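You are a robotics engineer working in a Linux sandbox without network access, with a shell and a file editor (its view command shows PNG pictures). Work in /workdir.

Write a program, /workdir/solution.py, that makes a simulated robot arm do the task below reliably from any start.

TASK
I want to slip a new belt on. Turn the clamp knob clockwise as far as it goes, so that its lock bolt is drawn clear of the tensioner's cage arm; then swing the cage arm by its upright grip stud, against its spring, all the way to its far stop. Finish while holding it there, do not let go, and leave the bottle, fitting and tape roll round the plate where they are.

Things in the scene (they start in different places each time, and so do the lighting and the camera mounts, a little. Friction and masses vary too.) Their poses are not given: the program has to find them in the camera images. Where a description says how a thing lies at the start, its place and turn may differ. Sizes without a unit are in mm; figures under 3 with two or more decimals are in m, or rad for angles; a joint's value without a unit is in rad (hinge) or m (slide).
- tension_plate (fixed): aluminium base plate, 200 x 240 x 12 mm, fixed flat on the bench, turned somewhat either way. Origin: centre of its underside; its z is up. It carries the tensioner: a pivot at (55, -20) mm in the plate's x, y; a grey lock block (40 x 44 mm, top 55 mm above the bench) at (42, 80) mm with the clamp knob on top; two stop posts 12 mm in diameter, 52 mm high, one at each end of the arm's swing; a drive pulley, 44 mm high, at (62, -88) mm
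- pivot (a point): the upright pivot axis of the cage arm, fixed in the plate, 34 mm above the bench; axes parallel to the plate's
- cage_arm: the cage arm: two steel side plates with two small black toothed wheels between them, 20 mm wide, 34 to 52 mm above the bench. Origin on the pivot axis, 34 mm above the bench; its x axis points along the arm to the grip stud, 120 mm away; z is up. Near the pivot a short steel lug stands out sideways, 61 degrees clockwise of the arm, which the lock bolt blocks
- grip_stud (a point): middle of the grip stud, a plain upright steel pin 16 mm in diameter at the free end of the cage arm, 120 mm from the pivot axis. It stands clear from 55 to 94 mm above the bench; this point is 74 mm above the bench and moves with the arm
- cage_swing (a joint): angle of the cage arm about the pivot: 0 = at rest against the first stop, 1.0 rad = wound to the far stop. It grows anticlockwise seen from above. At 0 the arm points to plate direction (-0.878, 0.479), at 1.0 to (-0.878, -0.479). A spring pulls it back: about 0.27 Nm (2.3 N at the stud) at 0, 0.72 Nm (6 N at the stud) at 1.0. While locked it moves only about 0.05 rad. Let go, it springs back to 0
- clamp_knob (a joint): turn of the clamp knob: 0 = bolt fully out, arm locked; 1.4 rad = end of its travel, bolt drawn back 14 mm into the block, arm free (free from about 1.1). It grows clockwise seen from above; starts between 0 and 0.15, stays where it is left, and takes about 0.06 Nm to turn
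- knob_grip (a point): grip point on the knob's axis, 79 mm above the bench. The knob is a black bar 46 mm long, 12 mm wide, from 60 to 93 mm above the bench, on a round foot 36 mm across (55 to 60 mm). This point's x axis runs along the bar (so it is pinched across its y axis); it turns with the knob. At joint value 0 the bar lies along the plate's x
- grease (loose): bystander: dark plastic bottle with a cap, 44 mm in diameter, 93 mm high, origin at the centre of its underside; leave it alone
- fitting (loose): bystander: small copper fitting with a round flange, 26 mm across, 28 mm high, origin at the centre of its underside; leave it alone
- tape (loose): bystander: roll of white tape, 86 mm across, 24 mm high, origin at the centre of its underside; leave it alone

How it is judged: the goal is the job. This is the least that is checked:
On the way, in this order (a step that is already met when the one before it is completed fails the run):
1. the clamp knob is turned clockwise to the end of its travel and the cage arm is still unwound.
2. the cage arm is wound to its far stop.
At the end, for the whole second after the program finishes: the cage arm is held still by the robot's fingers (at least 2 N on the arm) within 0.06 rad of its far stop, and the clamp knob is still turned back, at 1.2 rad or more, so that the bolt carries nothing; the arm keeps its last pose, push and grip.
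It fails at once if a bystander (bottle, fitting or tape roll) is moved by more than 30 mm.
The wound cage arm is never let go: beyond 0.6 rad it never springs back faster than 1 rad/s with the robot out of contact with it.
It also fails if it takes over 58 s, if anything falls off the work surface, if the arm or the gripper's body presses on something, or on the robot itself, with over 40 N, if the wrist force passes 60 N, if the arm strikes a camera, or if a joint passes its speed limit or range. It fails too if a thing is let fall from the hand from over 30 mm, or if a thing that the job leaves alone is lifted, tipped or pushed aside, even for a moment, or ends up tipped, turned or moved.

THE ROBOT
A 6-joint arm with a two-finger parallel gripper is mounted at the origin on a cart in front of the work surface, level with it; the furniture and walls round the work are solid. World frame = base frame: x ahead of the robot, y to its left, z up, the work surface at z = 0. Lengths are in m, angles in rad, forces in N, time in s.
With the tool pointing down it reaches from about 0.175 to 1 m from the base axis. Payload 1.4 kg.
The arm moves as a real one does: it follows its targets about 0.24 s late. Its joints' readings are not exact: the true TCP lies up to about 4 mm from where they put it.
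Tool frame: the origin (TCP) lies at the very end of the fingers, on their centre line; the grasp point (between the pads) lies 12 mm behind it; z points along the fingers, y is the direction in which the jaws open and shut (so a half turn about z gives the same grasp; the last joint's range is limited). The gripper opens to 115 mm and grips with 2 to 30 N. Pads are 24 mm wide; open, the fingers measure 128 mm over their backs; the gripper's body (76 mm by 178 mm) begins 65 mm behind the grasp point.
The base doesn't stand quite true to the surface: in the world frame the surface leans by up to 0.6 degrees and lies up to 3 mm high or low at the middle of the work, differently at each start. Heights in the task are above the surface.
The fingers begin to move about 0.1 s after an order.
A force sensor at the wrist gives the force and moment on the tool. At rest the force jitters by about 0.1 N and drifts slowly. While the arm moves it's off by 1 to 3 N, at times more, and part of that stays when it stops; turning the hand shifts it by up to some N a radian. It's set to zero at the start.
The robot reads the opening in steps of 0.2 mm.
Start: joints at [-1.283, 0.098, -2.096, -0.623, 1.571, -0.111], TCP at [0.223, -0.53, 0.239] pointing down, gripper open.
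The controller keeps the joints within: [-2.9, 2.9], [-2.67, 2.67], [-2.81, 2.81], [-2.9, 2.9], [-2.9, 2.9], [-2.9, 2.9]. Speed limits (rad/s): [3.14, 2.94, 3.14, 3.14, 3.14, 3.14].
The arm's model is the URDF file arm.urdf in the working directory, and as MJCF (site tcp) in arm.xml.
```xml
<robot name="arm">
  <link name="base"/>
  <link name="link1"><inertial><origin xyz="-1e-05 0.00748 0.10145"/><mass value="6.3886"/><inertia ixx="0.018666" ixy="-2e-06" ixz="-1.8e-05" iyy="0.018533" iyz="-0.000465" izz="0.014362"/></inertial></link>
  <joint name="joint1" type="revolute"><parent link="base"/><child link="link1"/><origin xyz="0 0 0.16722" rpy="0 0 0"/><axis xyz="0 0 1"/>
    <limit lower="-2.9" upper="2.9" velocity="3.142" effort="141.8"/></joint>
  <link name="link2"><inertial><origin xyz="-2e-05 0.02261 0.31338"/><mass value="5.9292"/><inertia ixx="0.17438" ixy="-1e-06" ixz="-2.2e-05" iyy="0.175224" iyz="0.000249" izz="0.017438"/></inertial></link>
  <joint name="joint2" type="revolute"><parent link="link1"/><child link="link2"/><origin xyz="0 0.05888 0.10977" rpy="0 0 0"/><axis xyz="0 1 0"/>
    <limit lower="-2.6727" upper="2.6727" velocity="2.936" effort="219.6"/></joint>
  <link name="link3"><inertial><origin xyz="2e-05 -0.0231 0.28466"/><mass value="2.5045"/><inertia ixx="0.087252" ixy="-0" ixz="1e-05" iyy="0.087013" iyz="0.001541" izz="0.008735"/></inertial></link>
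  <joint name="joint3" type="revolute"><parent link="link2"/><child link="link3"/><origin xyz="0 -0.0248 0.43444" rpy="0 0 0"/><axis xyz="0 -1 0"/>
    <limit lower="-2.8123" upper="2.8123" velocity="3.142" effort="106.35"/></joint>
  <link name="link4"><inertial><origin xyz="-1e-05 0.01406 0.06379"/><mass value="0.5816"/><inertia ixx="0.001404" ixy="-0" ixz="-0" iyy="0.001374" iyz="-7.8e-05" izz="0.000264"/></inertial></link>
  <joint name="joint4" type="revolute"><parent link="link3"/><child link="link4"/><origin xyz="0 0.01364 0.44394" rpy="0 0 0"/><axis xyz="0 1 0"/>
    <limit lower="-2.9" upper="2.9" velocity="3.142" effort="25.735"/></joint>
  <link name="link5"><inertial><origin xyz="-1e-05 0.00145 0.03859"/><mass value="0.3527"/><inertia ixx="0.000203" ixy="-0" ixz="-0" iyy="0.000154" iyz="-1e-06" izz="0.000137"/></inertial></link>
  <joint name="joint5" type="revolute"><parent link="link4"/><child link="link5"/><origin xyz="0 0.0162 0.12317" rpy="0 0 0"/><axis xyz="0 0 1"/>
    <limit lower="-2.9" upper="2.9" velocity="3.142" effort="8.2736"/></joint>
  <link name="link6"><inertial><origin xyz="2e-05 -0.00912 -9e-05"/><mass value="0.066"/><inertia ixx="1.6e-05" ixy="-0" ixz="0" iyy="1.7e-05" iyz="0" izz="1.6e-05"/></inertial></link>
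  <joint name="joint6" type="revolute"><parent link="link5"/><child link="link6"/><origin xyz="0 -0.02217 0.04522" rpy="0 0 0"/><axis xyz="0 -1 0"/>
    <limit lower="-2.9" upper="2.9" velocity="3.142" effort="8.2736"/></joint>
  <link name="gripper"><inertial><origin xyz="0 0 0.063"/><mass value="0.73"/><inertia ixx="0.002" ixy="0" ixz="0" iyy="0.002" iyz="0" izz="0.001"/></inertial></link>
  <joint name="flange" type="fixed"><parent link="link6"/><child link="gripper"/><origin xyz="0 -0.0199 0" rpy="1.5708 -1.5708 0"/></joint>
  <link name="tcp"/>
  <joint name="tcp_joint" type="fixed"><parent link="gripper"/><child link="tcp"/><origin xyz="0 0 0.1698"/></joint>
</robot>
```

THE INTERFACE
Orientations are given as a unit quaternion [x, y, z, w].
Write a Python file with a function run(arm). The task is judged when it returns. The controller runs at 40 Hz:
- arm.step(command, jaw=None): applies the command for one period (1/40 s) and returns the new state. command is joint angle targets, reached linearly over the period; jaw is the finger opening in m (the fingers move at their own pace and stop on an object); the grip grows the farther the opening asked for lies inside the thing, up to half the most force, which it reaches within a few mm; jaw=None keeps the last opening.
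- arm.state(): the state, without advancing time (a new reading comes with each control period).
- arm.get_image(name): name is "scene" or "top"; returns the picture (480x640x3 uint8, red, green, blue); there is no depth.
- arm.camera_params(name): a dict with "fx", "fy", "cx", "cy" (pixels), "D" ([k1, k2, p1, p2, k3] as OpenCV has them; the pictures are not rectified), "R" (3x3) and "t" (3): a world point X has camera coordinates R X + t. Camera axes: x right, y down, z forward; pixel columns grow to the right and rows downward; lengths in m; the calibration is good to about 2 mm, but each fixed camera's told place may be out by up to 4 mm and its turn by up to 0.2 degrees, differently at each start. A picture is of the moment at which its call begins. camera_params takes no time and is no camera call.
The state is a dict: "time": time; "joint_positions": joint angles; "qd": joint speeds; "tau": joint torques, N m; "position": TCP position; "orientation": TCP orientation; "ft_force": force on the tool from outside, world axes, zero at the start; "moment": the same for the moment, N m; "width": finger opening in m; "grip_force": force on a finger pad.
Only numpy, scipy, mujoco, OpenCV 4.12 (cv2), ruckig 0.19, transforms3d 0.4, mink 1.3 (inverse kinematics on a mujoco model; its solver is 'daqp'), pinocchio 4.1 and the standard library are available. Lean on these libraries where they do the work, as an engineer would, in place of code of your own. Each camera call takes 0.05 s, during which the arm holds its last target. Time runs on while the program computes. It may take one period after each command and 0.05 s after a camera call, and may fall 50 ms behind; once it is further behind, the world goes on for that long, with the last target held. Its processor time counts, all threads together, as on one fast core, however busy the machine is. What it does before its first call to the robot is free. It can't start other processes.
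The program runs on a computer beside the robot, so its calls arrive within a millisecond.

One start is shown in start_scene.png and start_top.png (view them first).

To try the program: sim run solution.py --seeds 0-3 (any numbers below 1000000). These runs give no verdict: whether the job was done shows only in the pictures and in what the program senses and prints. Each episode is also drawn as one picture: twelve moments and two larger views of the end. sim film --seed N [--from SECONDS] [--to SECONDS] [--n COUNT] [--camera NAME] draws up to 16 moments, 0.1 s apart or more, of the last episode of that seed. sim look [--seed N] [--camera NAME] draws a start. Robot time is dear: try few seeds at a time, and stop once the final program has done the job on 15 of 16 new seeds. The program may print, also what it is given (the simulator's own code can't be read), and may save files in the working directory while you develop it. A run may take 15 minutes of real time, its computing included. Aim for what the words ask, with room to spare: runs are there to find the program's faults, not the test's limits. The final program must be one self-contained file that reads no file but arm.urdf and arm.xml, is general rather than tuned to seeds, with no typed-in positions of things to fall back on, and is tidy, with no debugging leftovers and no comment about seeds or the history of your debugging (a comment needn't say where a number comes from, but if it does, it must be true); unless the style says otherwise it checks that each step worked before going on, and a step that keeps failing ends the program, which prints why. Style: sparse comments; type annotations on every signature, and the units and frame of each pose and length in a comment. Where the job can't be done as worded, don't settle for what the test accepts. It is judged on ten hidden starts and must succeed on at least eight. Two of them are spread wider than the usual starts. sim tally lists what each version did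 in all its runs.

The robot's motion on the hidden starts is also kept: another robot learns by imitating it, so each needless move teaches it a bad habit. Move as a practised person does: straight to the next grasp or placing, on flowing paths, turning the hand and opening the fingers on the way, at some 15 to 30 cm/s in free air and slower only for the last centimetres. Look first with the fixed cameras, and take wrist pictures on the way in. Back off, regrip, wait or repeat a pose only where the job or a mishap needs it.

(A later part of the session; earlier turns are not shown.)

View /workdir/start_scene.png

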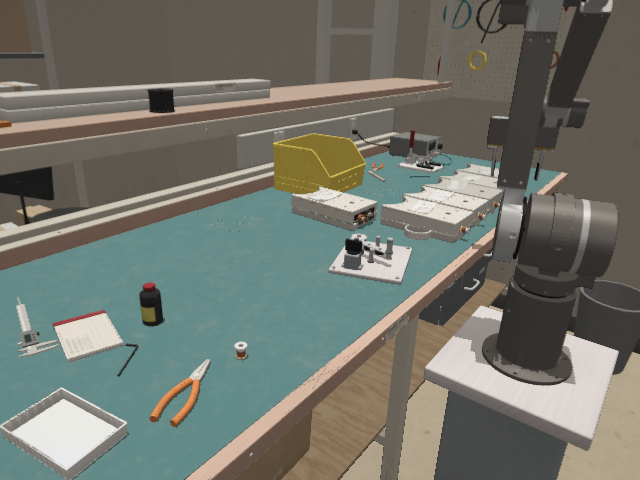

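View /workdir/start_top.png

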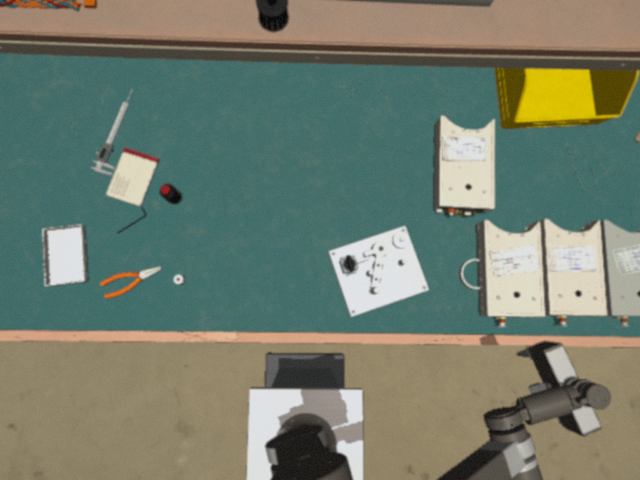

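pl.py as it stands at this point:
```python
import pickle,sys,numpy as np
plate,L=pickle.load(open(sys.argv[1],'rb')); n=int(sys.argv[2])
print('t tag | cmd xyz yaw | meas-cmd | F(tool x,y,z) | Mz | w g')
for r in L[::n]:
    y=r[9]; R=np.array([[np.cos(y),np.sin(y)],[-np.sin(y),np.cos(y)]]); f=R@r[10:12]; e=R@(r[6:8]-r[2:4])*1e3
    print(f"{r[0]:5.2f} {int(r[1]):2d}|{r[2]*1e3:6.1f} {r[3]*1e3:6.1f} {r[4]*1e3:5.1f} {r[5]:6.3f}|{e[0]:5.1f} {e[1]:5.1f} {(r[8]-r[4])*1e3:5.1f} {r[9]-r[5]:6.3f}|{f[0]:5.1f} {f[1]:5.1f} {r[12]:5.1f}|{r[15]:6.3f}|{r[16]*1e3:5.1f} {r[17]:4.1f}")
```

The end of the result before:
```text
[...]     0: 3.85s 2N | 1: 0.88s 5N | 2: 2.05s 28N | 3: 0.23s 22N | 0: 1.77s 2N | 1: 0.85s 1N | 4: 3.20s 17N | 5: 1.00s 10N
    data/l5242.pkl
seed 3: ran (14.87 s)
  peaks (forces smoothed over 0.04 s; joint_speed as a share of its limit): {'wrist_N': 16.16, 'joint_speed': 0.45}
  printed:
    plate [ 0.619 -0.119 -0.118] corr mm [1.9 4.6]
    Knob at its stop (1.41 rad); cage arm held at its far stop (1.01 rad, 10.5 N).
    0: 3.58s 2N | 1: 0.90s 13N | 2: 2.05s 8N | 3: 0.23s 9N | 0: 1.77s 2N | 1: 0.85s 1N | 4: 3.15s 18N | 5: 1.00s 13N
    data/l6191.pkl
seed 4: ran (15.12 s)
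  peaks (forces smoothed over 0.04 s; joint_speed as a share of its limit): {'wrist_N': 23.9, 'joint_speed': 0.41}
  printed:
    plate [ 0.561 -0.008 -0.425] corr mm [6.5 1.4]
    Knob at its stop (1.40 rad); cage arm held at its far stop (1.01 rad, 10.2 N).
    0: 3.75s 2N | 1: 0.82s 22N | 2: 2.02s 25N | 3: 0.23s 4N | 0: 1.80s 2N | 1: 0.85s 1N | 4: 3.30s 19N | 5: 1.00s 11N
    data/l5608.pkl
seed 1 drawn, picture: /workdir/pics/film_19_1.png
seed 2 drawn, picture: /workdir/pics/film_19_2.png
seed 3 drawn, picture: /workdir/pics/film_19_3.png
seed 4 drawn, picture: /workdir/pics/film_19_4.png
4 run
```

```bash
cd /workdir; python pl.py data/l5242.pkl 2 | sed -n '72,300p'; python pl.py data/l5608.pkl 2 | sed -n '74,138p'
```

```text
 3.58  0| 566.6  121.1  74.1 -0.079| -2.4  -2.2  25.4 -0.002|  0.6   0.5   0.2| 0.003| 47.9  0.0
 3.62  0| 566.6  121.1  72.3 -0.079| -2.3  -1.2  20.6 -0.001| -0.1  -0.8  -0.3|-0.000| 47.9  0.0
 3.67  0| 566.6  121.1  71.4 -0.079| -2.1  -0.6  16.0  0.000| -0.3  -0.9   0.1|-0.004| 47.9  0.0
 3.73  0| 566.6  121.1  71.1 -0.079| -1.8  -0.3  11.9  0.001| -0.4  -0.4   0.0|-0.002| 47.9  0.0
 3.77  0| 566.6  121.1  71.0 -0.079| -1.4  -0.1   8.6  0.001| -0.5   0.5   0.1|-0.002| 47.9  0.0
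 3.83  0| 566.6  121.1  71.0 -0.079| -0.9  -0.1   6.2  0.001| -0.1   0.2   0.1| 0.003| 47.9  0.0
 3.88  0| 566.6  121.1  71.0 -0.079| -0.5   0.0   4.6  0.000| -0.1   0.2   0.3| 0.001| 47.9  0.0
 3.92  1| 566.6  121.1  71.0 -0.079| -0.2   0.1   3.6  0.000|  0.1   0.2   0.4|-0.003| 47.9  0.0
 3.98  1| 566.6  121.1  71.0 -0.079|  0.0   0.1   2.9  0.000|  0.0   0.2   0.1| 0.003| 47.9  0.0
 4.03  1| 566.6  121.1  71.0 -0.079|  0.2   0.1   2.5  0.000|  0.2  -0.1  -0.1|-0.005| 47.2  0.0
 4.08  1| 566.6  121.1  71.0 -0.079|  0.2   0.1   2.1  0.000|  0.5  -0.1   0.0| 0.005| 44.5  0.0
 4.12  1| 566.6  121.1  71.0 -0.079|  0.3   0.2   1.7  0.000|  0.0  -0.2   0.3| 0.007| 40.8  0.0
 4.17  1| 566.6  121.1  71.0 -0.079|  0.2   0.2   1.4  0.000| -0.2  -0.1   0.3| 0.004| 37.0  0.0
 4.22  1| 566.6  121.1  71.0 -0.079|  0.2   0.1   1.1  0.000|  0.0   0.0   0.3|-0.007| 32.9  0.0
 4.28  1| 566.6  121.1  71.0 -0.079|  0.2   0.1   0.9  0.000|  0.2  -0.0   0.3| 0.014| 30.0  0.0
 4.33  1| 566.6  121.1  71.0 -0.079|  0.1   0.1   0.7  0.000|  0.3  -0.1   0.2| 0.010| 28.0  0.0
 4.38  1| 566.6  121.1  71.0 -0.079|  0.1   0.1   0.5  0.000|  0.1  -0.0   0.3| 0.002| 26.0  0.0
 4.42  1| 566.6  121.1  71.0 -0.079|  0.1   0.1   0.4  0.000|  0.2  -0.0   0.4| 0.002| 24.2  0.0
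 4.47  1| 566.6  121.1  71.0 -0.079|  0.0   0.1   0.3  0.000|  0.3   0.2   0.4| 0.007| 22.5  0.0
 4.53  1| 566.6  121.1  71.0 -0.079|  0.0   0.1   0.2  0.000|  0.3   0.2   0.4|-0.002| 20.7  0.0
 4.58  1| 566.6  121.1  71.0 -0.079|  0.0   0.1   0.2  0.000|  0.4   0.3   0.5| 0.003| 19.0  0.0
 4.62  1| 566.6  121.1  71.0 -0.079|  0.0   0.1   0.1  0.000|  0.3   0.1   0.4| 0.016| 17.2  0.0
 4.67  1| 566.6  121.1  71.0 -0.079| -0.0   0.1   0.1  0.000|  0.3   0.1   0.5| 0.006| 15.4  0.0
 4.72  1| 566.6  121.1  71.0 -0.079| -0.0   0.1   0.1  0.000|  0.3   0.0   0.6|-0.003| 13.7  0.2
 4.78  1| 566.6  121.0  71.0 -0.079|  0.0  -0.4   0.0 -0.000| -2.1  -3.7   2.9|-0.056| 12.1 11.6
 4.83  2| 566.6  120.8  71.0 -0.080|  0.0  -0.2   0.0  0.000| -2.4  -3.7   2.8|-0.036| 12.1 14.9
 4.88  2| 566.6  120.7  71.0 -0.081|  0.0  -0.1   0.0  0.002| -2.4  -3.7   3.1|-0.051| 12.1 14.9
 4.92  2| 566.6  120.7  71.0 -0.086|  0.0  -0.0   0.0  0.007| -2.7  -3.5   3.2|-0.041| 12.1 14.9
 4.97  2| 566.6  120.7  71.0 -0.096|  0.0  -0.0   0.0  0.016| -3.0  -3.6   3.3|-0.013| 12.1 14.9
 5.03  2| 566.6  120.6  71.0 -0.112|  0.0  -0.0   0.0  0.029| -2.8  -3.6   3.2| 0.022| 12.1 14.9
 5.08  2| 566.6  120.6  71.0 -0.133|  0.0  -0.0   0.0  0.047| -2.9  -3.5   3.5| 0.081| 12.1 14.9
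 5.12  2| 566.6  120.6  71.0 -0.162|  0.0  -0.0   0.0  0.067| -3.2  -4.0   3.7| 0.073| 12.1 14.9
 5.17  2| 566.6  120.6  71.0 -0.196|  0.0  -0.0   0.0  0.090| -3.6  -4.0   3.9| 0.074| 12.1 14.9
 5.22  2| 566.6  120.6  71.0 -0.237|  0.0  -0.0   0.0  0.114| -3.9  -4.0   4.1| 0.077| 12.1 14.9
 5.28  2| 566.6  120.6  71.0 -0.283|  0.0  -0.0   0.0  0.140| -3.9  -4.2   4.8| 0.076| 12.1 14.9
 5.33  2| 566.6  120.6  71.0 -0.336|  0.0  -0.0   0.0  0.166| -4.2  -4.5   4.9| 0.082| 12.1 14.9
 5.38  2| 566.6  120.5  71.0 -0.392|  0.0  -0.1   0.0  0.190| -4.9  -4.7   5.2| 0.074| 12.1 14.9
 5.42  2| 566.6  120.5  71.0 -0.451|  0.0  -0.1   0.0  0.212| -5.3  -5.3   6.0| 0.087| 12.1 14.9
 5.47  2| 566.6  120.5  71.0 -0.511|  0.0  -0.1   0.0  0.229| -5.0  -6.8   6.1| 0.080| 12.1 14.9
 5.53  2| 566.6  120.4  71.0 -0.571|  0.0  -0.1   0.0  0.242| -6.7  -7.6   7.4| 0.078| 12.1 14.9
 5.58  2| 566.6  120.4  71.0 -0.631|  0.0  -0.1   0.0  0.251| -6.9  -7.7   8.5| 0.074| 12.1 15.0
 5.62  2| 566.6  120.3  71.0 -0.691|  0.0  -0.1   0.0  0.258| -6.2  -8.9   9.9| 0.076| 12.1 15.0
 5.67  2| 566.6  120.2  71.0 -0.751|  0.0  -0.1  -0.0  0.263| -5.8 -10.0  10.4| 0.089| 12.1 15.0
 5.72  2| 566.6  120.2  71.0 -0.811|  0.0  -0.1  -0.0  0.266| -5.7 -11.0  12.7| 0.091| 12.1 15.0
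 5.78  2| 566.5  120.1  71.0 -0.871|  0.0  -0.1  -0.0  0.268| -5.9 -12.2  14.1| 0.084| 12.1 15.0
 5.83  2| 566.5  120.0  71.0 -0.931|  0.0  -0.1  -0.0  0.270| -6.3 -13.0  14.8| 0.089| 12.1 15.0
 5.88  2| 566.5  119.9  71.0 -0.991|  0.0  -0.1  -0.1  0.271| -5.4 -14.8  16.6| 0.089| 11.9 15.0
 5.92  2| 566.5  119.9  71.0 -1.051|  0.1  -0.1  -0.1  0.271| -5.7 -16.3  18.2| 0.099| 11.9 15.0
 5.97  2| 566.4  119.8  71.0 -1.109|  0.0  -0.1  -0.1  0.270| -6.4 -16.8  19.1| 0.086| 11.9 15.0
 6.03  2| 566.4  119.7  71.0 -1.164|  0.0  -0.1  -0.1  0.265| -5.0 -16.7  19.1| 0.095| 11.9 15.0
 6.08  2| 566.3  119.6  71.0 -1.213|  0.0  -0.1  -0.1  0.256| -4.7 -18.1  20.1| 0.087| 11.9 15.0
 6.12  2| 566.3  119.6  71.0 -1.257|  0.0  -0.1  -0.1  0.243| -2.8 -17.6  19.1| 0.095| 11.9 15.0
 6.17  2| 566.2  119.5  71.0 -1.295|  0.0  -0.1  -0.1  0.225| -2.9 -17.9  20.1| 0.092| 11.9 15.0
 6.22  2| 566.1  119.5  71.0 -1.326|  0.0  -0.1  -0.1  0.204| -1.8 -18.5  20.1| 0.092| 11.9 15.0
 6.28  2| 566.1  119.4  71.0 -1.351|  0.0  -0.1  -0.1  0.181| -0.0 -18.8  19.7| 0.095| 11.9 15.0
 6.33  2| 566.0  119.4  71.0 -1.370|  0.0  -0.1  -0.1  0.157| -0.3 -17.5  18.6| 0.089| 11.9 15.0
 6.38  2| 565.9  119.4  71.0 -1.384|  0.0  -0.1  -0.1  0.132| -0.2 -17.9  19.2| 0.089| 11.9 15.0
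 6.42  2| 565.9  119.3  71.0 -1.394|  0.0  -0.1  -0.1  0.109|  0.9 -17.7  19.2| 0.087| 11.9 15.0
 6.47  2| 565.8  119.3  71.0 -1.402|  0.0  -0.1  -0.1  0.090|  1.0 -17.1  19.0| 0.084| 11.9 15.0
 6.53  2| 565.7  119.3  71.0 -1.404|  0.0  -0.1  -0.1  0.069|  2.2 -16.8  18.1| 0.091| 11.9 15.0
 6.58  2| 565.7  119.3  71.0 -1.412|  0.0  -0.1  -0.1  0.058|  2.1 -16.3  17.6| 0.078| 11.9 15.0
 6.62  2| 565.7  119.3  71.0 -1.419|  0.0  -0.1  -0.1  0.050|  2.3 -16.4  17.7| 0.075| 11.9 15.0
 6.67  2| 565.6  119.3  71.0 -1.427|  0.0  -0.0  -0.1  0.045|  2.3 -15.9  17.1| 0.078| 11.9 15.0
 6.72  2| 565.6  119.3  71.0 -1.434|  0.0  -0.0  -0.1  0.042|  2.1 -14.9  16.8| 0.083| 11.9 15.0
 6.78  2| 565.6  119.2  71.0 -1.442|  0.0  -0.0  -0.1  0.039|  2.4 -14.7  16.7| 0.086| 11.9 15.0
 6.83  2| 565.6  119.2  71.0 -1.449|  0.0  -0.0  -0.1  0.038|  2.9 -14.3  16.8| 0.251| 11.9 15.0
 6.88  3| 565.6  119.2  71.0 -1.449|  0.0  -0.0  -0.1  0.030|  3.6 -14.0  16.6| 0.356| 12.1 15.1
 6.92  3| 565.6  119.2  71.0 -1.449|  0.1  -0.1  -0.1  0.023|  3.8 -13.7  16.0| 0.391| 12.1 15.1
 6.97  3| 565.6  119.2  71.0 -1.449| -0.4   0.0  -0.2  0.016|  0.1  -0.5   0.1| 0.004| 15.6  0.0
 7.03  3| 565.6  119.2  71.0 -1.449| -0.4   0.1  -0.1  0.011| -0.0  -0.1   0.1| 0.022| 22.0  0.0
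 7.08  0| 565.6  119.2  71.0 -1.449| -0.4   0.2  -0.1  0.008|  0.2  -0.1   0.0| 0.002| 29.5  0.0
 7.12  0| 565.6  119.2  71.2 -1.449| -0.4   0.2  -0.2  0.006|  0.2   0.1   0.2| 0.010| 37.1  0.0
 7.17  0| 565.6  119.2  71.7 -1.449| -0.4   0.2  -0.8  0.004|  0.1   0.0   0.1| 0.005| 43.9  0.0
 7.22  0| 565.6  119.2  73.0 -1.449| -0.3   0.2  -2.1  0.003|  0.1  -0.2   0.1| 0.008| 46.7  0.0
 7.28  0| 565.6  119.2  75.3 -1.449| -0.3   0.2  -4.3  0.001|  0.3  -0.3   0.4|-0.005| 47.6  0.0
 7.33  0| 565.5  119.2  78.6 -1.448| -0.3   0.1  -7.6 -0.000|  0.1  -0.3   0.0| 0.005| 47.8  0.0
 7.38  0| 565.5  119.2  83.1 -1.445| -0.3  -0.2 -11.5 -0.003| -0.1  -0.2  -0.0| 0.001| 47.9  0.0
 7.42  0| 565.4  119.2  88.8 -1.439| -0.3  -0.3 -15.8 -0.009|  0.6  -0.3  -0.5| 0.012| 47.9  0.0
 7.47  0| 565.2  119.1  95.5 -1.427| -0.4  -0.2 -20.2 -0.020|  0.5  -0.0  -0.3| 0.004| 47.9  0.0
 7.53  0| 564.5  118.8 103.2 -1.404| -0.5   0.4 -24.5 -0.040|  0.1   0.6   0.1| 0.003| 47.9  0.0
 7.58  0| 562.6  117.9 111.3 -1.364| -1.0   2.2 -28.3 -0.074|  0.5   0.6   0.1|-0.005| 47.9  0.0
 7.62  0| 558.1  116.0 118.6 -1.298| -2.1   6.7 -30.2 -0.128|  0.6   0.2  -0.2|-0.001| 47.9  0.0
 7.67  0| 551.1  112.9 123.3 -1.223| -3.6  14.0 -28.2 -0.183|  0.7   0.8   0.0| 0.001| 47.9  0.0
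 7.72  0| 543.3  109.5 125.9 -1.155| -4.5  21.8 -23.5 -0.219|  0.7   0.0  -1.2| 0.005| 47.9  0.0
 7.78  0| 535.1  105.9 127.4 -1.092| -4.4  28.5 -17.9 -0.241| -0.8   0.1  -0.5|-0.002| 47.9  0.0
 7.83  0| 526.9  102.3 128.2 -1.032| -3.4  33.4 -12.6 -0.252|  0.9  -0.7   1.2| 0.009| 47.9  0.0
 7.88  0| 518.7   98.7 128.4 -0.973| -1.9  36.7  -8.1 -0.259|  0.6  -0.4   0.7|-0.001| 47.9  0.0
 7.92  0| 510.4   95.1 128.1 -0.914|  0.1  38.8  -4.3 -0.262|  0.2  -0.5   1.0|-0.002| 47.9  0.0
 7.97  0| 502.2   91.5 127.3 -0.854|  2.3  39.9  -1.0 -0.266| -0.0  -0.5   0.8|-0.004| 47.9  0.0
 8.03  0| 494.1   88.0 125.7 -0.791|  4.5  40.1   2.0 -0.271| -0.1  -0.2   0.8| 0.005| 47.9  0.0
 8.07  0| 486.3   84.5 122.9 -0.722|  6.8  39.7   5.5 -0.282| -0.6  -0.3   1.3| 0.002| 47.9  0.0
 8.12  0| 479.5   81.6 117.8 -0.646|  9.0  38.1  10.6 -0.297|  0.1   0.5   1.6| 0.005| 47.9  0.0
 8.18  0| 475.5   79.8 110.2 -0.584| 10.3  33.6  17.7 -0.296|  0.3  -0.3   0.7|-0.005| 47.9  0.0
 8.22  0| 473.8   79.1 101.8 -0.547| 10.4  27.1  24.5 -0.269|  0.1  -0.9   0.8| 0.008| 47.9  0.0
 8.28  0| 473.2   78.8  93.8 -0.526|  9.6  20.5  29.4 -0.228| -0.4  -0.7   0.6| 0.005| 47.9  0.0
 8.32  0| 472.9   78.7  86.8 -0.515|  8.2  14.9  32.1 -0.184| -0.3  -0.5   0.5| 0.001| 47.9  0.0
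 8.38  0| 472.8   78.6  80.8 -0.509|  6.8  10.7  32.7 -0.143| -0.4  -0.5   0.0| 0.007| 47.9  0.0
 8.43  0| 472.8   78.6  75.9 -0.506|  5.5   7.6  31.3 -0.108|  1.0  -0.5   0.2| 0.013| 47.9  0.0
 8.47  0| 472.8   78.6  72.2 -0.504|  4.3   5.4  28.4 -0.079|  1.5  -0.4   0.7| 0.001| 47.9  0.0
 8.53  0| 472.8   78.6  69.6 -0.504|  3.4   3.8  24.4 -0.057|  0.9  -0.2   0.0| 0.009| 47.9  0.0
 8.57  0| 472.8   78.6  68.0 -0.504|  2.6   2.7  20.0 -0.041|  0.6  -0.4  -1.0| 0.002| 47.9  0.0
 8.62  0| 472.8   78.6  67.3 -0.504|  2.0   1.9  15.6 -0.029|  0.2  -0.3  -0.7| 0.004| 47.9  0.0
 8.68  0| 472.8   78.6  67.0 -0.504|  1.5   1.4  11.7 -0.020|  0.1   0.5   0.0| 0.004| 47.9  0.0
 8.72  0| 472.8   78.6  67.0 -0.504|  1.2   1.1   8.4 -0.014|  1.0   0.3  -1.1| 0.003| 47.9  0.0
 8.78  0| 472.8   78.6  67.0 -0.504|  0.9   0.8   6.0 -0.009|  0.3  -0.3  -0.3| 0.009| 47.9  0.0
 8.82  0| 472.8   78.6  67.0 -0.504|  0.7   0.6   4.3 -0.006|  0.3  -0.3  -0.1| 0.007| 47.9  0.0
 8.88  1| 472.8   78.6  67.0 -0.504|  0.7   0.6   3.2 -0.004|  0.3   0.0  -0.0| 0.001| 47.9  0.0
 8.93  1| 472.8   78.6  67.0 -0.504|  0.6   0.5   2.5 -0.003|  0.2   0.1  -0.1| 0.000| 47.9  0.0
 8.97  1| 472.8   78.6  67.0 -0.504|  0.6   0.5   2.1 -0.002|  0.3   0.1   0.0| 0.007| 45.9  0.0
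 9.03  1| 472.8   78.6  67.0 -0.504|  0.6   0.5   1.8 -0.001|  0.1  -0.1   0.0| 0.010| 42.6  0.0
 9.07  1| 472.8   78.6  67.0 -0.504|  0.5   0.4   1.6 -0.001|  0.0   0.0   0.1| 0.005| 39.0  0.0
 9.12  1| 472.8   78.6  67.0 -0.504|  0.5   0.4   1.3 -0.000|  0.3  -0.0   0.0|-0.008| 35.3  0.0
 9.18  1| 472.8   78.6  67.0 -0.504|  0.4   0.3   1.0 -0.000|  0.2  -0.0  -0.0|-0.008| 32.9  0.0
 9.22  1| 472.8   78.6  67.0 -0.504|  0.3   0.2   0.8 -0.000|  0.3  -0.0  -0.3|-0.004| 30.9  0.0
 9.28  1| 472.8   78.6  67.0 -0.504|  0.2   0.2   0.6 -0.000|  0.3  -0.1  -0.1| 0.003| 29.1  0.0
 9.32  1| 472.8   78.6  67.0 -0.504|  0.2   0.1   0.5 -0.000|  0.3  -0.0   0.0|-0.001| 27.3  0.0
 9.38  1| 472.8   78.6  67.0 -0.504|  0.1   0.1   0.4 -0.000|  0.1  -0.0   0.1|-0.006| 25.6  0.0
 9.43  1| 472.8   78.6  67.0 -0.504|  0.1   0.1   0.3 -0.000|  0.1  -0.0   0.2| 0.003| 23.8  0.0
 9.47  1| 472.8   78.6  67.0 -0.504|  0.1   0.1   0.2 -0.000|  0.2  -0.1   0.1|-0.006| 22.1  0.0
 9.53  1| 472.8   78.6  67.0 -0.504|  0.1   0.0   0.2 -0.000|  0.1  -0.3   0.1| 0.004| 20.3  0.0
 9.57  1| 472.8   78.6  67.0 -0.504|  0.1   0.0   0.1  0.000|  0.1  -0.2   0.1| 0.001| 18.7  0.0
 9.62  1| 472.8   78.6  67.0 -0.504|  0.0   0.0   0.1  0.000|  0.0  -0.3   0.3|-0.004| 16.8  0.0
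 9.68  1| 472.8   78.6  67.0 -0.504|  0.0  -0.0   0.1 -0.000| -0.5  -0.7   0.9|-0.007| 15.7 15.0
 9.72  4| 472.8   78.6  67.0 -0.504|  0.0   0.0   0.1 -0.000| -0.2  -0.7   0.7|-0.002| 15.7 15.0
 9.78  4| 472.7   78.5  67.0 -0.502|  0.0   0.1   0.1 -0.001| -0.2  -0.5   0.8| 0.000| 15.7 15.0
 9.82  4| 472.6   78.2  67.0 -0.499|  0.0   0.5   0.1 -0.004| -0.3  -0.5   0.9|-0.008| 15.7 15.0
 9.88  4| 472.2   77.6  67.0 -0.494|  0.0   1.2   0.1 -0.009| -0.6  -0.3   0.9|-0.010| 15.7 15.0
 9.93  4| 471.7   76.6  67.0 -0.484|  0.0   2.2   0.1 -0.017| -0.7   0.1   1.1|-0.028| 15.7 15.0
 9.97  4| 471.0   75.2  67.0 -0.471|  0.0   3.7   0.1 -0.028| -0.6   1.3   1.6|-0.053| 15.7 15.0
10.03  4| 470.1   73.4  67.0 -0.454| -0.0   5.4  -0.0 -0.040| -2.8   1.9   4.5|-0.103| 15.7 15.0
10.07  4| 469.0   71.1  67.0 -0.434| -0.1   7.3  -0.1 -0.053| -4.3   1.4   7.6|-0.122| 15.7 15.0
10.12  4| 467.8   68.5  67.0 -0.409| -0.2   9.1  -0.1 -0.068| -4.3   1.3   8.1|-0.138| 15.7 15.0
10.18  4| 466.5   65.3  67.0 -0.381| -0.4  11.0  -0.1 -0.083| -4.3   1.5   7.8|-0.152| 15.7 15.0
10.22  4| 465.1   61.8  67.0 -0.349| -0.5  12.9  -0.1 -0.099| -4.3   1.2   7.7|-0.150| 15.7 15.0
10.28  4| 463.8   57.7  67.0 -0.314| -0.7  14.9  -0.2 -0.115| -4.5   1.4   7.6|-0.157| 15.7 15.0
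10.32  4| 462.4   53.2  67.0 -0.274| -1.0  16.8  -0.2 -0.131| -4.5   1.5   7.7|-0.159| 15.7 15.0
10.38  4| 461.1   48.3  67.0 -0.232| -1.2  18.7  -0.2 -0.147| -6.0   1.3   8.9|-0.165| 15.7 15.0
10.43  4| 460.0   43.2  67.0 -0.189| -1.5  20.4  -0.3 -0.161| -6.3   1.7   9.1|-0.158| 15.7 15.0
10.47  4| 459.1   37.9  67.0 -0.144| -1.7  21.7  -0.3 -0.172| -6.8   2.1   8.8|-0.147| 15.7 15.0
10.53  4| 458.5   32.5  67.0 -0.099| -1.9  22.8  -0.3 -0.181| -6.9   2.9   9.7|-0.132| 15.7 15.0
10.57  4| 458.1   27.1  67.0 -0.054| -2.0  23.5  -0.4 -0.188| -7.6   3.0   9.8|-0.134| 15.7 15.0
10.62  4| 457.9   21.7  67.0 -0.009| -2.2  24.0  -0.4 -0.193| -7.6   3.0  10.2|-0.128| 15.7 15.0
10.68  4| 458.0   16.3  67.0  0.036| -2.2  24.4  -0.5 -0.196| -7.7   3.8  10.6|-0.136| 15.7 15.0
10.72  4| 458.3   11.0  67.0  0.081| -2.3  24.7  -0.5 -0.198| -8.0   4.0  10.8|-0.113| 15.7 15.0
10.78  4| 458.9    5.6  67.0  0.126| -2.4  24.9  -0.6 -0.200| -8.2   3.7  11.6|-0.107| 15.7 15.0
10.82  4| 459.7    0.3  67.0  0.171| -2.4  25.0  -0.6 -0.201| -9.1   3.1  12.2|-0.114| 15.7 15.0
10.88  4| 460.7   -4.9  67.0  0.215| -2.4  24.9  -0.7 -0.201| -9.6   4.0  12.8|-0.105| 15.7 15.0
10.93  4| 461.8   -9.8  67.0  0.257| -2.4  24.6  -0.7 -0.198| -8.0   3.9  11.9|-0.089| 15.7 15.0
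10.97  4| 463.1  -14.3  67.0  0.296| -2.3  24.1  -0.6 -0.194| -2.7   4.7   6.0|-0.100| 15.7 15.0
11.03  4| 464.4  -18.3  67.0  0.331| -2.1  23.2  -0.5 -0.186| -0.3   4.3  -0.4|-0.116| 15.7 15.0
11.07  4| 465.7  -21.8  67.0  0.362| -1.9  22.0  -0.5 -0.175|  1.0   4.3  -0.5|-0.115| 15.7 15.0
11.12  4| 466.9  -24.9  67.0  0.390| -1.7  20.6  -0.6 -0.163| -0.4   4.9   0.1|-0.109| 15.7 15.0
11.18  4| 468.0  -27.6  67.0  0.414| -1.5  19.0  -0.6 -0.149| -0.3   4.9   0.2|-0.110| 15.7 15.0
11.22  4| 469.1  -29.8  67.0  0.434| -1.2  17.2  -0.6 -0.135|  0.2   4.3   0.5|-0.114| 15.7 15.0
11.28  4| 469.9  -31.6  67.0  0.451| -1.0  15.4  -0.6 -0.119|  1.0   5.4   0.2|-0.115| 15.7 15.0
11.32  4| 470.6  -33.0  67.0  0.464| -0.8  13.5  -0.7 -0.103|  0.4   4.8  -1.0|-0.109| 15.7 15.0
11.38  4| 471.1  -34.0  67.0  0.473| -0.7  11.6  -0.7 -0.087|  1.1   4.0  -1.0|-0.123| 15.7 15.0
11.43  4| 471.4  -34.6  67.0  0.479| -0.5   9.7  -0.7 -0.071|  2.6   5.2  -0.9|-0.125| 15.7 15.0
11.47  4| 471.6  -35.0  67.0  0.483| -0.4   8.1  -0.7 -0.057|  2.4   4.8  -1.2|-0.131| 15.7 15.0
11.53  4| 471.8  -35.3  67.0  0.486| -0.4   6.6  -0.7 -0.045|  2.9   4.8  -2.3|-0.129| 15.7 15.0
11.57  4| 471.8  -35.4  67.0  0.486| -0.3   5.3  -0.7 -0.033|  3.4   4.7  -2.2|-0.139| 15.7 15.0
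11.62  4| 472.0  -35.7  67.0  0.489| -0.3   4.6  -0.7 -0.026|  3.9   4.8  -2.5|-0.150| 15.7 15.0
11.68  4| 472.1  -35.9  67.0  0.491| -0.3   4.0  -0.7 -0.021|  3.4   4.6  -2.7|-0.159| 15.7 15.0
11.72  4| 472.2  -36.2  67.0  0.494| -0.3   3.7  -0.7 -0.018|  4.2   4.7  -2.3|-0.172| 15.7 15.0
11.78  4| 472.4  -36.4  67.0  0.496| -0.3   3.5  -0.7 -0.016|  4.4   4.5  -2.5|-0.186| 15.7 15.0
11.82  4| 472.5  -36.7  67.0  0.499| -0.3   3.4  -0.7 -0.014|  4.3   4.3  -2.6|-0.180| 15.7 15.0
11.88  4| 472.7  -37.0  67.0  0.501| -0.3   3.3  -0.7 -0.013|  4.6   4.3  -2.7|-0.187| 15.7 15.0
11.93  4| 472.8  -37.2  67.0  0.504| -0.3   3.2  -0.7 -0.012|  4.2   4.5  -2.2|-0.178| 15.7 15.0
11.97  4| 473.0  -37.5  67.0  0.506| -0.3   3.2  -0.7 -0.012|  4.5   4.6  -2.3|-0.178| 15.7 15.0
12.03  4| 473.1  -37.8  67.0  0.509| -0.3   3.2  -0.7 -0.011|  4.3   4.5  -2.6|-0.187| 15.7 15.0
12.07  4| 473.2  -38.0  67.0  0.511| -0.3   3.2  -0.7 -0.011|  4.3   4.5  -2.7|-0.184| 15.7 15.0
12.12  4| 473.4  -38.3  67.0  0.514| -0.3   3.2  -0.7 -0.011|  4.2   4.5  -2.9|-0.192| 15.7 15.0
12.18  4| 473.5  -38.5  67.0  0.516| -0.3   3.2  -0.7 -0.011|  4.3   4.7  -2.7|-0.190| 15.7 15.0
12.22  4| 473.7  -38.8  67.0  0.519| -0.3   3.2  -0.7 -0.011|  4.3   4.2  -2.5|-0.184| 15.7 15.0
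12.28  4| 473.8  -39.1  67.0  0.521| -0.3   3.2  -0.7 -0.011|  4.0   4.3  -2.4|-0.187| 15.7 15.0
12.32  4| 474.0  -39.3  67.0  0.524| -0.3   3.2  -0.7 -0.011|  4.0   4.5  -2.3|-0.188| 15.7 15.0
12.38  4| 474.1  -39.6  67.0  0.526| -0.3   3.2  -0.7 -0.011|  3.8   5.4  -1.9|-0.187| 15.7 15.0
12.43  4| 474.3  -39.8  67.0  0.529| -0.3   3.4  -0.8 -0.011|  3.4   7.0  -0.1|-0.178| 15.7 15.0
12.47  4| 474.4  -40.1  67.0  0.531| -0.3   3.6  -0.8 -0.010|  2.8   8.0   1.0|-0.164| 15.7 15.0
12.53  4| 473.9  -39.2  67.0  0.522| -0.2   2.5  -0.9  0.001|  2.7   8.8   1.9|-0.170| 15.7 15.0
12.57  4| 473.9  -39.2  67.0  0.522| -0.2   2.5  -0.9  0.002|  2.4   9.6   2.6|-0.184| 15.7 15.0
12.62  4| 473.9  -39.2  67.0  0.522| -0.2   2.5  -0.9  0.003|  2.4   9.5   2.7|-0.178| 15.7 15.0
12.68  4| 473.9  -39.2  67.0  0.522| -0.2   2.5  -0.9  0.003|  2.4   9.5   2.6|-0.176| 15.7 15.0
12.72  4| 473.9  -39.2  67.0  0.522| -0.2   2.5  -0.9  0.003|  2.4   9.5   2.6|-0.179| 15.7 15.0
12.78  4| 473.9  -39.2  67.0  0.522| -0.2   2.5  -0.9  0.003|  2.4   9.6   2.6|-0.181| 15.7 15.0
12.82  4| 473.9  -39.2  67.0  0.522| -0.2   2.5  -0.9  0.003|  2.3   9.5   2.7|-0.184| 15.7 15.0
12.88  4| 473.9  -39.2  67.0  0.522| -0.2   2.5  -0.9  0.002|  2.3   9.5   2.7|-0.181| 15.7 15.0
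12.93  5| 473.9  -39.2  67.0  0.522| -0.2   2.5  -0.9  0.002|  2.3   9.5   2.7|-0.176| 15.7 15.0
12.97  5| 473.9  -39.2  67.0  0.522| -0.2   2.5  -0.9  0.002|  2.3   9.6   2.7|-0.170| 15.7 15.0
13.03  5| 473.9  -39.2  67.0  0.522| -0.2   2.5  -0.9  0.002|  2.4   9.5   2.8|-0.172| 15.7 15.0
13.07  5| 473.9  -39.2  67.0  0.522| -0.2   2.5  -0.9  0.002|  2.3   9.4   2.8|-0.166| 15.7 15.0
13.12  5| 473.9  -39.2  67.0  0.522| -0.2   2.5  -0.9  0.002|  2.4   9.6   2.7|-0.170| 15.7 15.0
13.18  5| 473.9  -39.2  67.0  0.522| -0.2   2.5  -0.9  0.002|  2.3   9.5   2.7|-0.163| 15.7 15.0
13.22  5| 473.9  -39.2  67.0  0.522| -0.2   2.5  -0.9  0.002|  2.3   9.5   2.7|-0.176| 15.7 15.0
13.28  5| 473.9  -39.2  67.0  0.522| -0.2   2.5  -0.9  0.002|  2.4   9.5   2.8|-0.164| 15.7 15.0
13.32  5| 473.9  -39.2  67.0  0.522| -0.2   2.5  -0.9  0.002|  2.3   9.4   2.7|-0.163| 15.7 15.0
13.38  5| 473.9  -39.2  67.0  0.522| -0.2   2.5  -0.9  0.002|  2.4   9.5   2.6|-0.163| 15.7 15.0
13.43  5| 473.9  -39.2  67.0  0.522| -0.2   2.5  -0.9  0.002|  2.3   9.5   2.7|-0.165| 15.7 15.0
13.47  5| 473.9  -39.2  67.0  0.522| -0.2   2.5  -0.9  0.002|  2.4   9.4   2.6|-0.180| 15.7 15.0
13.53  5| 473.9  -39.2  67.0  0.522| -0.2   2.5  -0.9  0.002|  2.3   9.5   2.7|-0.169| 15.7 15.0
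13.57  5| 473.9  -39.2  67.0  0.522| -0.2   2.5  -0.9  0.002|  2.3   9.5   2.6|-0.178| 15.7 15.0
13.62  5| 473.9  -39.2  67.0  0.522| -0.2   2.5  -0.9  0.002|  2.3   9.5   2.7|-0.171| 15.7 15.0
13.68  5| 473.9  -39.2  67.0  0.522| -0.2   2.5  -0.9  0.002|  2.3   9.5   2.7|-0.173| 15.7 15.0
13.72  5| 473.9  -39.2  67.0  0.522| -0.2   2.5  -0.9  0.002|  2.3   9.5   2.6|-0.173| 15.7 15.0
13.78  5| 473.9  -39.2  67.0  0.522| -0.2   2.5  -0.9  0.002|  2.5   9.5   2.7|-0.172| 15.7 15.0
13.82  5| 473.9  -39.2  67.0  0.522| -0.2   2.5  -0.9  0.002|  2.3   9.4   2.7|-0.164| 15.7 15.0
13.88  5| 473.9  -39.2  67.0  0.522| -0.2   2.5  -0.9  0.002|  2.3   9.5   2.7|-0.175| 15.7 15.0
 3.67  0| 632.1   47.4  71.0 -0.500| -1.0  -0.5   8.7  0.000| -0.1   0.1  -0.7| 0.001| 47.9  0.0
 3.73  0| 632.1   47.4  71.0 -0.500| -0.7  -0.3   6.3  0.000|  0.6   0.2   0.6|-0.003| 47.9  0.0
 3.77  0| 632.1   47.4  71.0 -0.500| -0.4  -0.2   4.6  0.000|  0.1   0.4   0.2|-0.010| 47.9  0.0
 3.83  1| 632.1   47.4  71.0 -0.500| -0.1  -0.1   3.6  0.000|  0.2   0.2   0.2| 0.005| 47.9  0.0
 3.88  1| 632.1   47.4  71.0 -0.500|  0.0   0.0   2.9  0.000| -0.0   0.4  -0.2| 0.006| 47.9  0.0
 3.92  1| 632.1   47.4  71.0 -0.500|  0.2   0.1   2.5  0.000|  0.1   0.4  -0.1|-0.007| 47.2  0.0
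 3.98  1| 632.1   47.4  71.0 -0.500|  0.2   0.1   2.1  0.000|  0.2   0.1   0.1| 0.001| 44.5  0.0
 4.03  1| 632.1   47.4  71.0 -0.500|  0.3   0.1   1.8  0.000|  0.2   0.2  -0.1|-0.003| 40.8  0.0
 4.08  1| 632.1   47.4  71.0 -0.500|  0.3   0.1   1.5  0.000|  0.1   0.3  -0.1| 0.001| 37.0  0.0
 4.12  1| 632.1   47.4  71.0 -0.500|  0.2   0.1   1.2  0.000|  0.3   0.3   0.0| 0.001| 32.9  0.0
 4.17  1| 632.1   47.4  71.0 -0.500|  0.2   0.1   0.9  0.000|  0.3  -0.1   0.2|-0.002| 30.0  0.0
 4.22  1| 632.1   47.4  71.0 -0.500|  0.1   0.1   0.7  0.000|  0.5   0.2   0.2| 0.005| 28.0  0.0
 4.28  1| 632.1   47.4  71.0 -0.500|  0.1   0.1   0.5  0.000|  0.4   0.2   0.0| 0.007| 26.0  0.0
 4.33  1| 632.1   47.4  71.0 -0.500|  0.1   0.0   0.4  0.000|  0.5   0.0   0.1| 0.011| 24.2  0.0
 4.38  1| 632.1   47.4  71.0 -0.500|  0.1   0.0   0.3  0.000|  0.4   0.1   0.2|-0.002| 22.5  0.0
 4.42  1| 632.1   47.4  71.0 -0.500|  0.0   0.2   0.3 -0.000|  1.6   3.0  -1.2|-0.032| 20.7  1.4
 4.47  1| 632.2   47.5  71.0 -0.500| -0.1   0.7   0.3  0.000|  3.6   8.1  -6.2|-0.038| 19.0  3.9
 4.53  1| 632.4   47.9  71.0 -0.500| -0.1   1.0   0.3  0.001|  5.5  11.9  -9.0|-0.028| 17.4  5.7
 4.58  1| 632.7   48.5  71.0 -0.500| -0.1   1.2   0.4  0.001|  6.4  14.8 -10.7|-0.012| 15.6  7.1
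 4.62  1| 633.0   49.2  71.0 -0.500| -0.1   1.3   0.4  0.002|  7.7  16.8 -12.4| 0.012| 13.9  8.2
 4.67  2| 633.3   49.9  71.0 -0.500| -0.1   1.3   0.5  0.003|  8.9  19.0 -13.7| 0.018| 12.1  9.2
 4.72  2| 633.6   50.5  71.0 -0.502| -0.0   0.8   0.4  0.005|  4.2  12.4  -7.7| 0.088| 11.9 15.0
 4.78  2| 633.8   50.9  71.0 -0.507| -0.0   0.4   0.4  0.009|  4.0  10.0  -5.9| 0.106| 11.9 15.0
 4.83  2| 633.9   51.1  71.0 -0.517| -0.0   0.2   0.4  0.018|  3.8   8.3  -5.2| 0.105| 11.9 15.0
 4.88  2| 634.0   51.2  71.0 -0.532|  0.0   0.2   0.4  0.031|  2.1   6.4  -3.0| 0.094| 11.9 15.0
 4.92  2| 634.0   51.2  71.0 -0.554|  0.0   0.1   0.4  0.048|  0.7   4.5  -1.3| 0.084| 11.9 15.0
 4.97  2| 634.0   51.3  71.0 -0.582|  0.0   0.1   0.4  0.068|  0.1   3.6  -0.8| 0.069| 11.9 15.0
 5.03  2| 634.1   51.4  71.0 -0.617|  0.0   0.1   0.4  0.091| -0.1   4.1  -0.8| 0.082| 11.9 15.0
 5.08  2| 634.1   51.4  71.0 -0.657|  0.0   0.1   0.4  0.115| -0.5   4.2  -0.8| 0.074| 11.9 15.0
 5.12  2| 634.2   51.5  71.0 -0.704| -0.0   0.2   0.4  0.140| -0.4   4.1  -1.2| 0.083| 11.9 15.0
 5.17  2| 634.2   51.6  71.0 -0.757| -0.0   0.2   0.4  0.166| -0.3   4.5  -1.0| 0.085| 11.9 15.0
 5.22  2| 634.3   51.7  71.0 -0.813| -0.0   0.2   0.4  0.191|  0.5   5.2  -2.2| 0.090| 11.9 15.0
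 5.28  2| 634.4   51.8  71.0 -0.872| -0.0   0.3   0.4  0.212|  0.5   5.7  -2.2| 0.102| 11.9 15.0
 5.33  2| 634.5   51.9  71.0 -0.932| -0.0   0.3   0.4  0.229|  0.7   6.4  -3.4| 0.101| 11.9 15.0
 5.38  2| 634.6   52.1  71.0 -0.992| -0.0   0.4   0.4  0.242|  0.3   7.4  -4.2| 0.111| 11.9 15.0
 5.42  2| 634.7   52.3  71.0 -1.052| -0.0   0.4   0.4  0.252|  1.2   8.4  -5.8| 0.109| 11.9 15.0
 5.47  2| 634.9   52.5  71.0 -1.112| -0.0   0.4   0.4  0.259|  2.0   9.6  -7.4| 0.118| 11.9 15.0
 5.53  2| 635.1   52.6  71.0 -1.172| -0.0   0.4   0.4  0.264|  1.7  10.8  -8.8| 0.122| 11.9 15.0
 5.58  2| 635.3   52.8  71.0 -1.232| -0.0   0.5   0.4  0.267|  1.7  12.4  -8.9| 0.129| 11.9 15.0
 5.62  2| 635.5   53.0  71.0 -1.292| -0.0   0.5   0.4  0.269|  1.4  13.0 -10.0| 0.134| 11.9 15.0
 5.67  2| 635.7   53.2  71.0 -1.352| -0.1   0.5   0.4  0.271|  1.7  13.9 -10.1| 0.137| 11.9 15.0
 5.72  2| 636.0   53.4  71.0 -1.412| -0.1   0.5   0.4  0.272|  1.4  14.5 -10.9| 0.139| 11.9 15.0
 5.78  2| 636.2   53.5  71.0 -1.472| -0.1   0.5   0.4  0.272|  1.0  14.7 -11.6| 0.149| 11.9 15.0
 5.83  2| 636.5   53.6  71.0 -1.530| -0.1   0.5   0.5  0.271|  0.7  15.5 -12.8| 0.143| 11.9 15.0
 5.88  2| 636.8   53.8  71.0 -1.584| -0.1   0.5   0.5  0.266|  0.1  15.8 -13.7| 0.155| 11.9 15.0
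 5.92  2| 637.1   53.9  71.0 -1.634| -0.1   0.5   0.5  0.257| -0.3  16.0 -14.3| 0.162| 11.9 15.0
 5.97  2| 637.4   54.0  71.0 -1.678| -0.1   0.5   0.5  0.243| -0.8  17.3 -14.3| 0.150| 11.9 15.0
 6.03  2| 637.7   54.0  71.0 -1.716| -0.1   0.5   0.5  0.225| -2.0  16.7 -14.2| 0.154| 11.9 15.0
 6.08  2| 638.0   54.1  71.0 -1.747| -0.1   0.5   0.5  0.205| -2.9  16.3 -13.9| 0.156| 11.9 15.0
 6.12  2| 638.3   54.1  71.0 -1.772| -0.0   0.5   0.5  0.181| -3.1  15.2 -14.0| 0.144| 11.9 15.0
 6.17  2| 638.5   54.1  71.0 -1.791| -0.0   0.4   0.4  0.157| -4.0  14.8 -13.3| 0.139| 11.9 15.0
 6.22  2| 638.8   54.1  71.0 -1.804| -0.0   0.4   0.4  0.132| -4.3  14.0 -11.6| 0.123| 11.9 15.0
 6.28  2| 639.0   54.1  71.0 -1.815| -0.0   0.4   0.4  0.109| -3.7  11.9 -10.9| 0.121| 11.9 15.0
 6.33  2| 639.2   54.1  71.0 -1.823| -0.0   0.3   0.4  0.089| -3.7  10.4  -9.6| 0.119| 11.9 15.0
 6.38  2| 639.4   54.1  71.0 -1.825| -0.0   0.3   0.4  0.068| -3.7   9.3  -8.3| 0.123| 11.9 15.0
 6.42  2| 639.6   54.1  71.0 -1.833| -0.0   0.2   0.4  0.057| -3.5   7.8  -7.4| 0.103| 11.9 15.0
 6.47  2| 639.7   54.1  71.0 -1.840| -0.0   0.2   0.4  0.050| -3.0   6.4  -6.1| 0.099| 11.9 15.0
 6.53  2| 639.8   54.1  71.0 -1.848| -0.0   0.2   0.4  0.044| -3.2   5.5  -4.6| 0.090| 11.9 15.0
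 6.58  2| 639.9   54.1  71.0 -1.855| -0.0   0.1   0.4  0.041| -3.1   4.1  -3.8| 0.082| 11.9 15.0
 6.62  2| 640.0   54.1  71.0 -1.863| -0.0   0.1   0.4  0.039| -2.5   3.0  -2.4| 0.174| 11.9 15.0
 6.67  3| 640.0   54.1  71.0 -1.866| -0.0   0.1   0.3  0.034| -2.2   2.5  -1.5| 0.327| 12.1 15.1
 6.72  3| 640.0   54.1  71.0 -1.866| -0.0   0.1   0.3  0.026| -2.4   2.2  -1.5| 0.416| 12.1 15.2
 6.78  3| 640.0   54.1  71.0 -1.866|  0.2   0.1   0.3  0.018| -0.2  -0.0  -0.2|-0.007| 13.4  0.0
 6.83  3| 640.0   54.1  71.0 -1.866|  0.4  -0.0   0.1  0.012| -0.4  -0.0   0.1|-0.002| 18.7  0.0
 6.88  3| 640.0   54.1  71.0 -1.866|  0.4  -0.1   0.1  0.009| -0.4   0.2  -0.2|-0.006| 25.6  0.0
```

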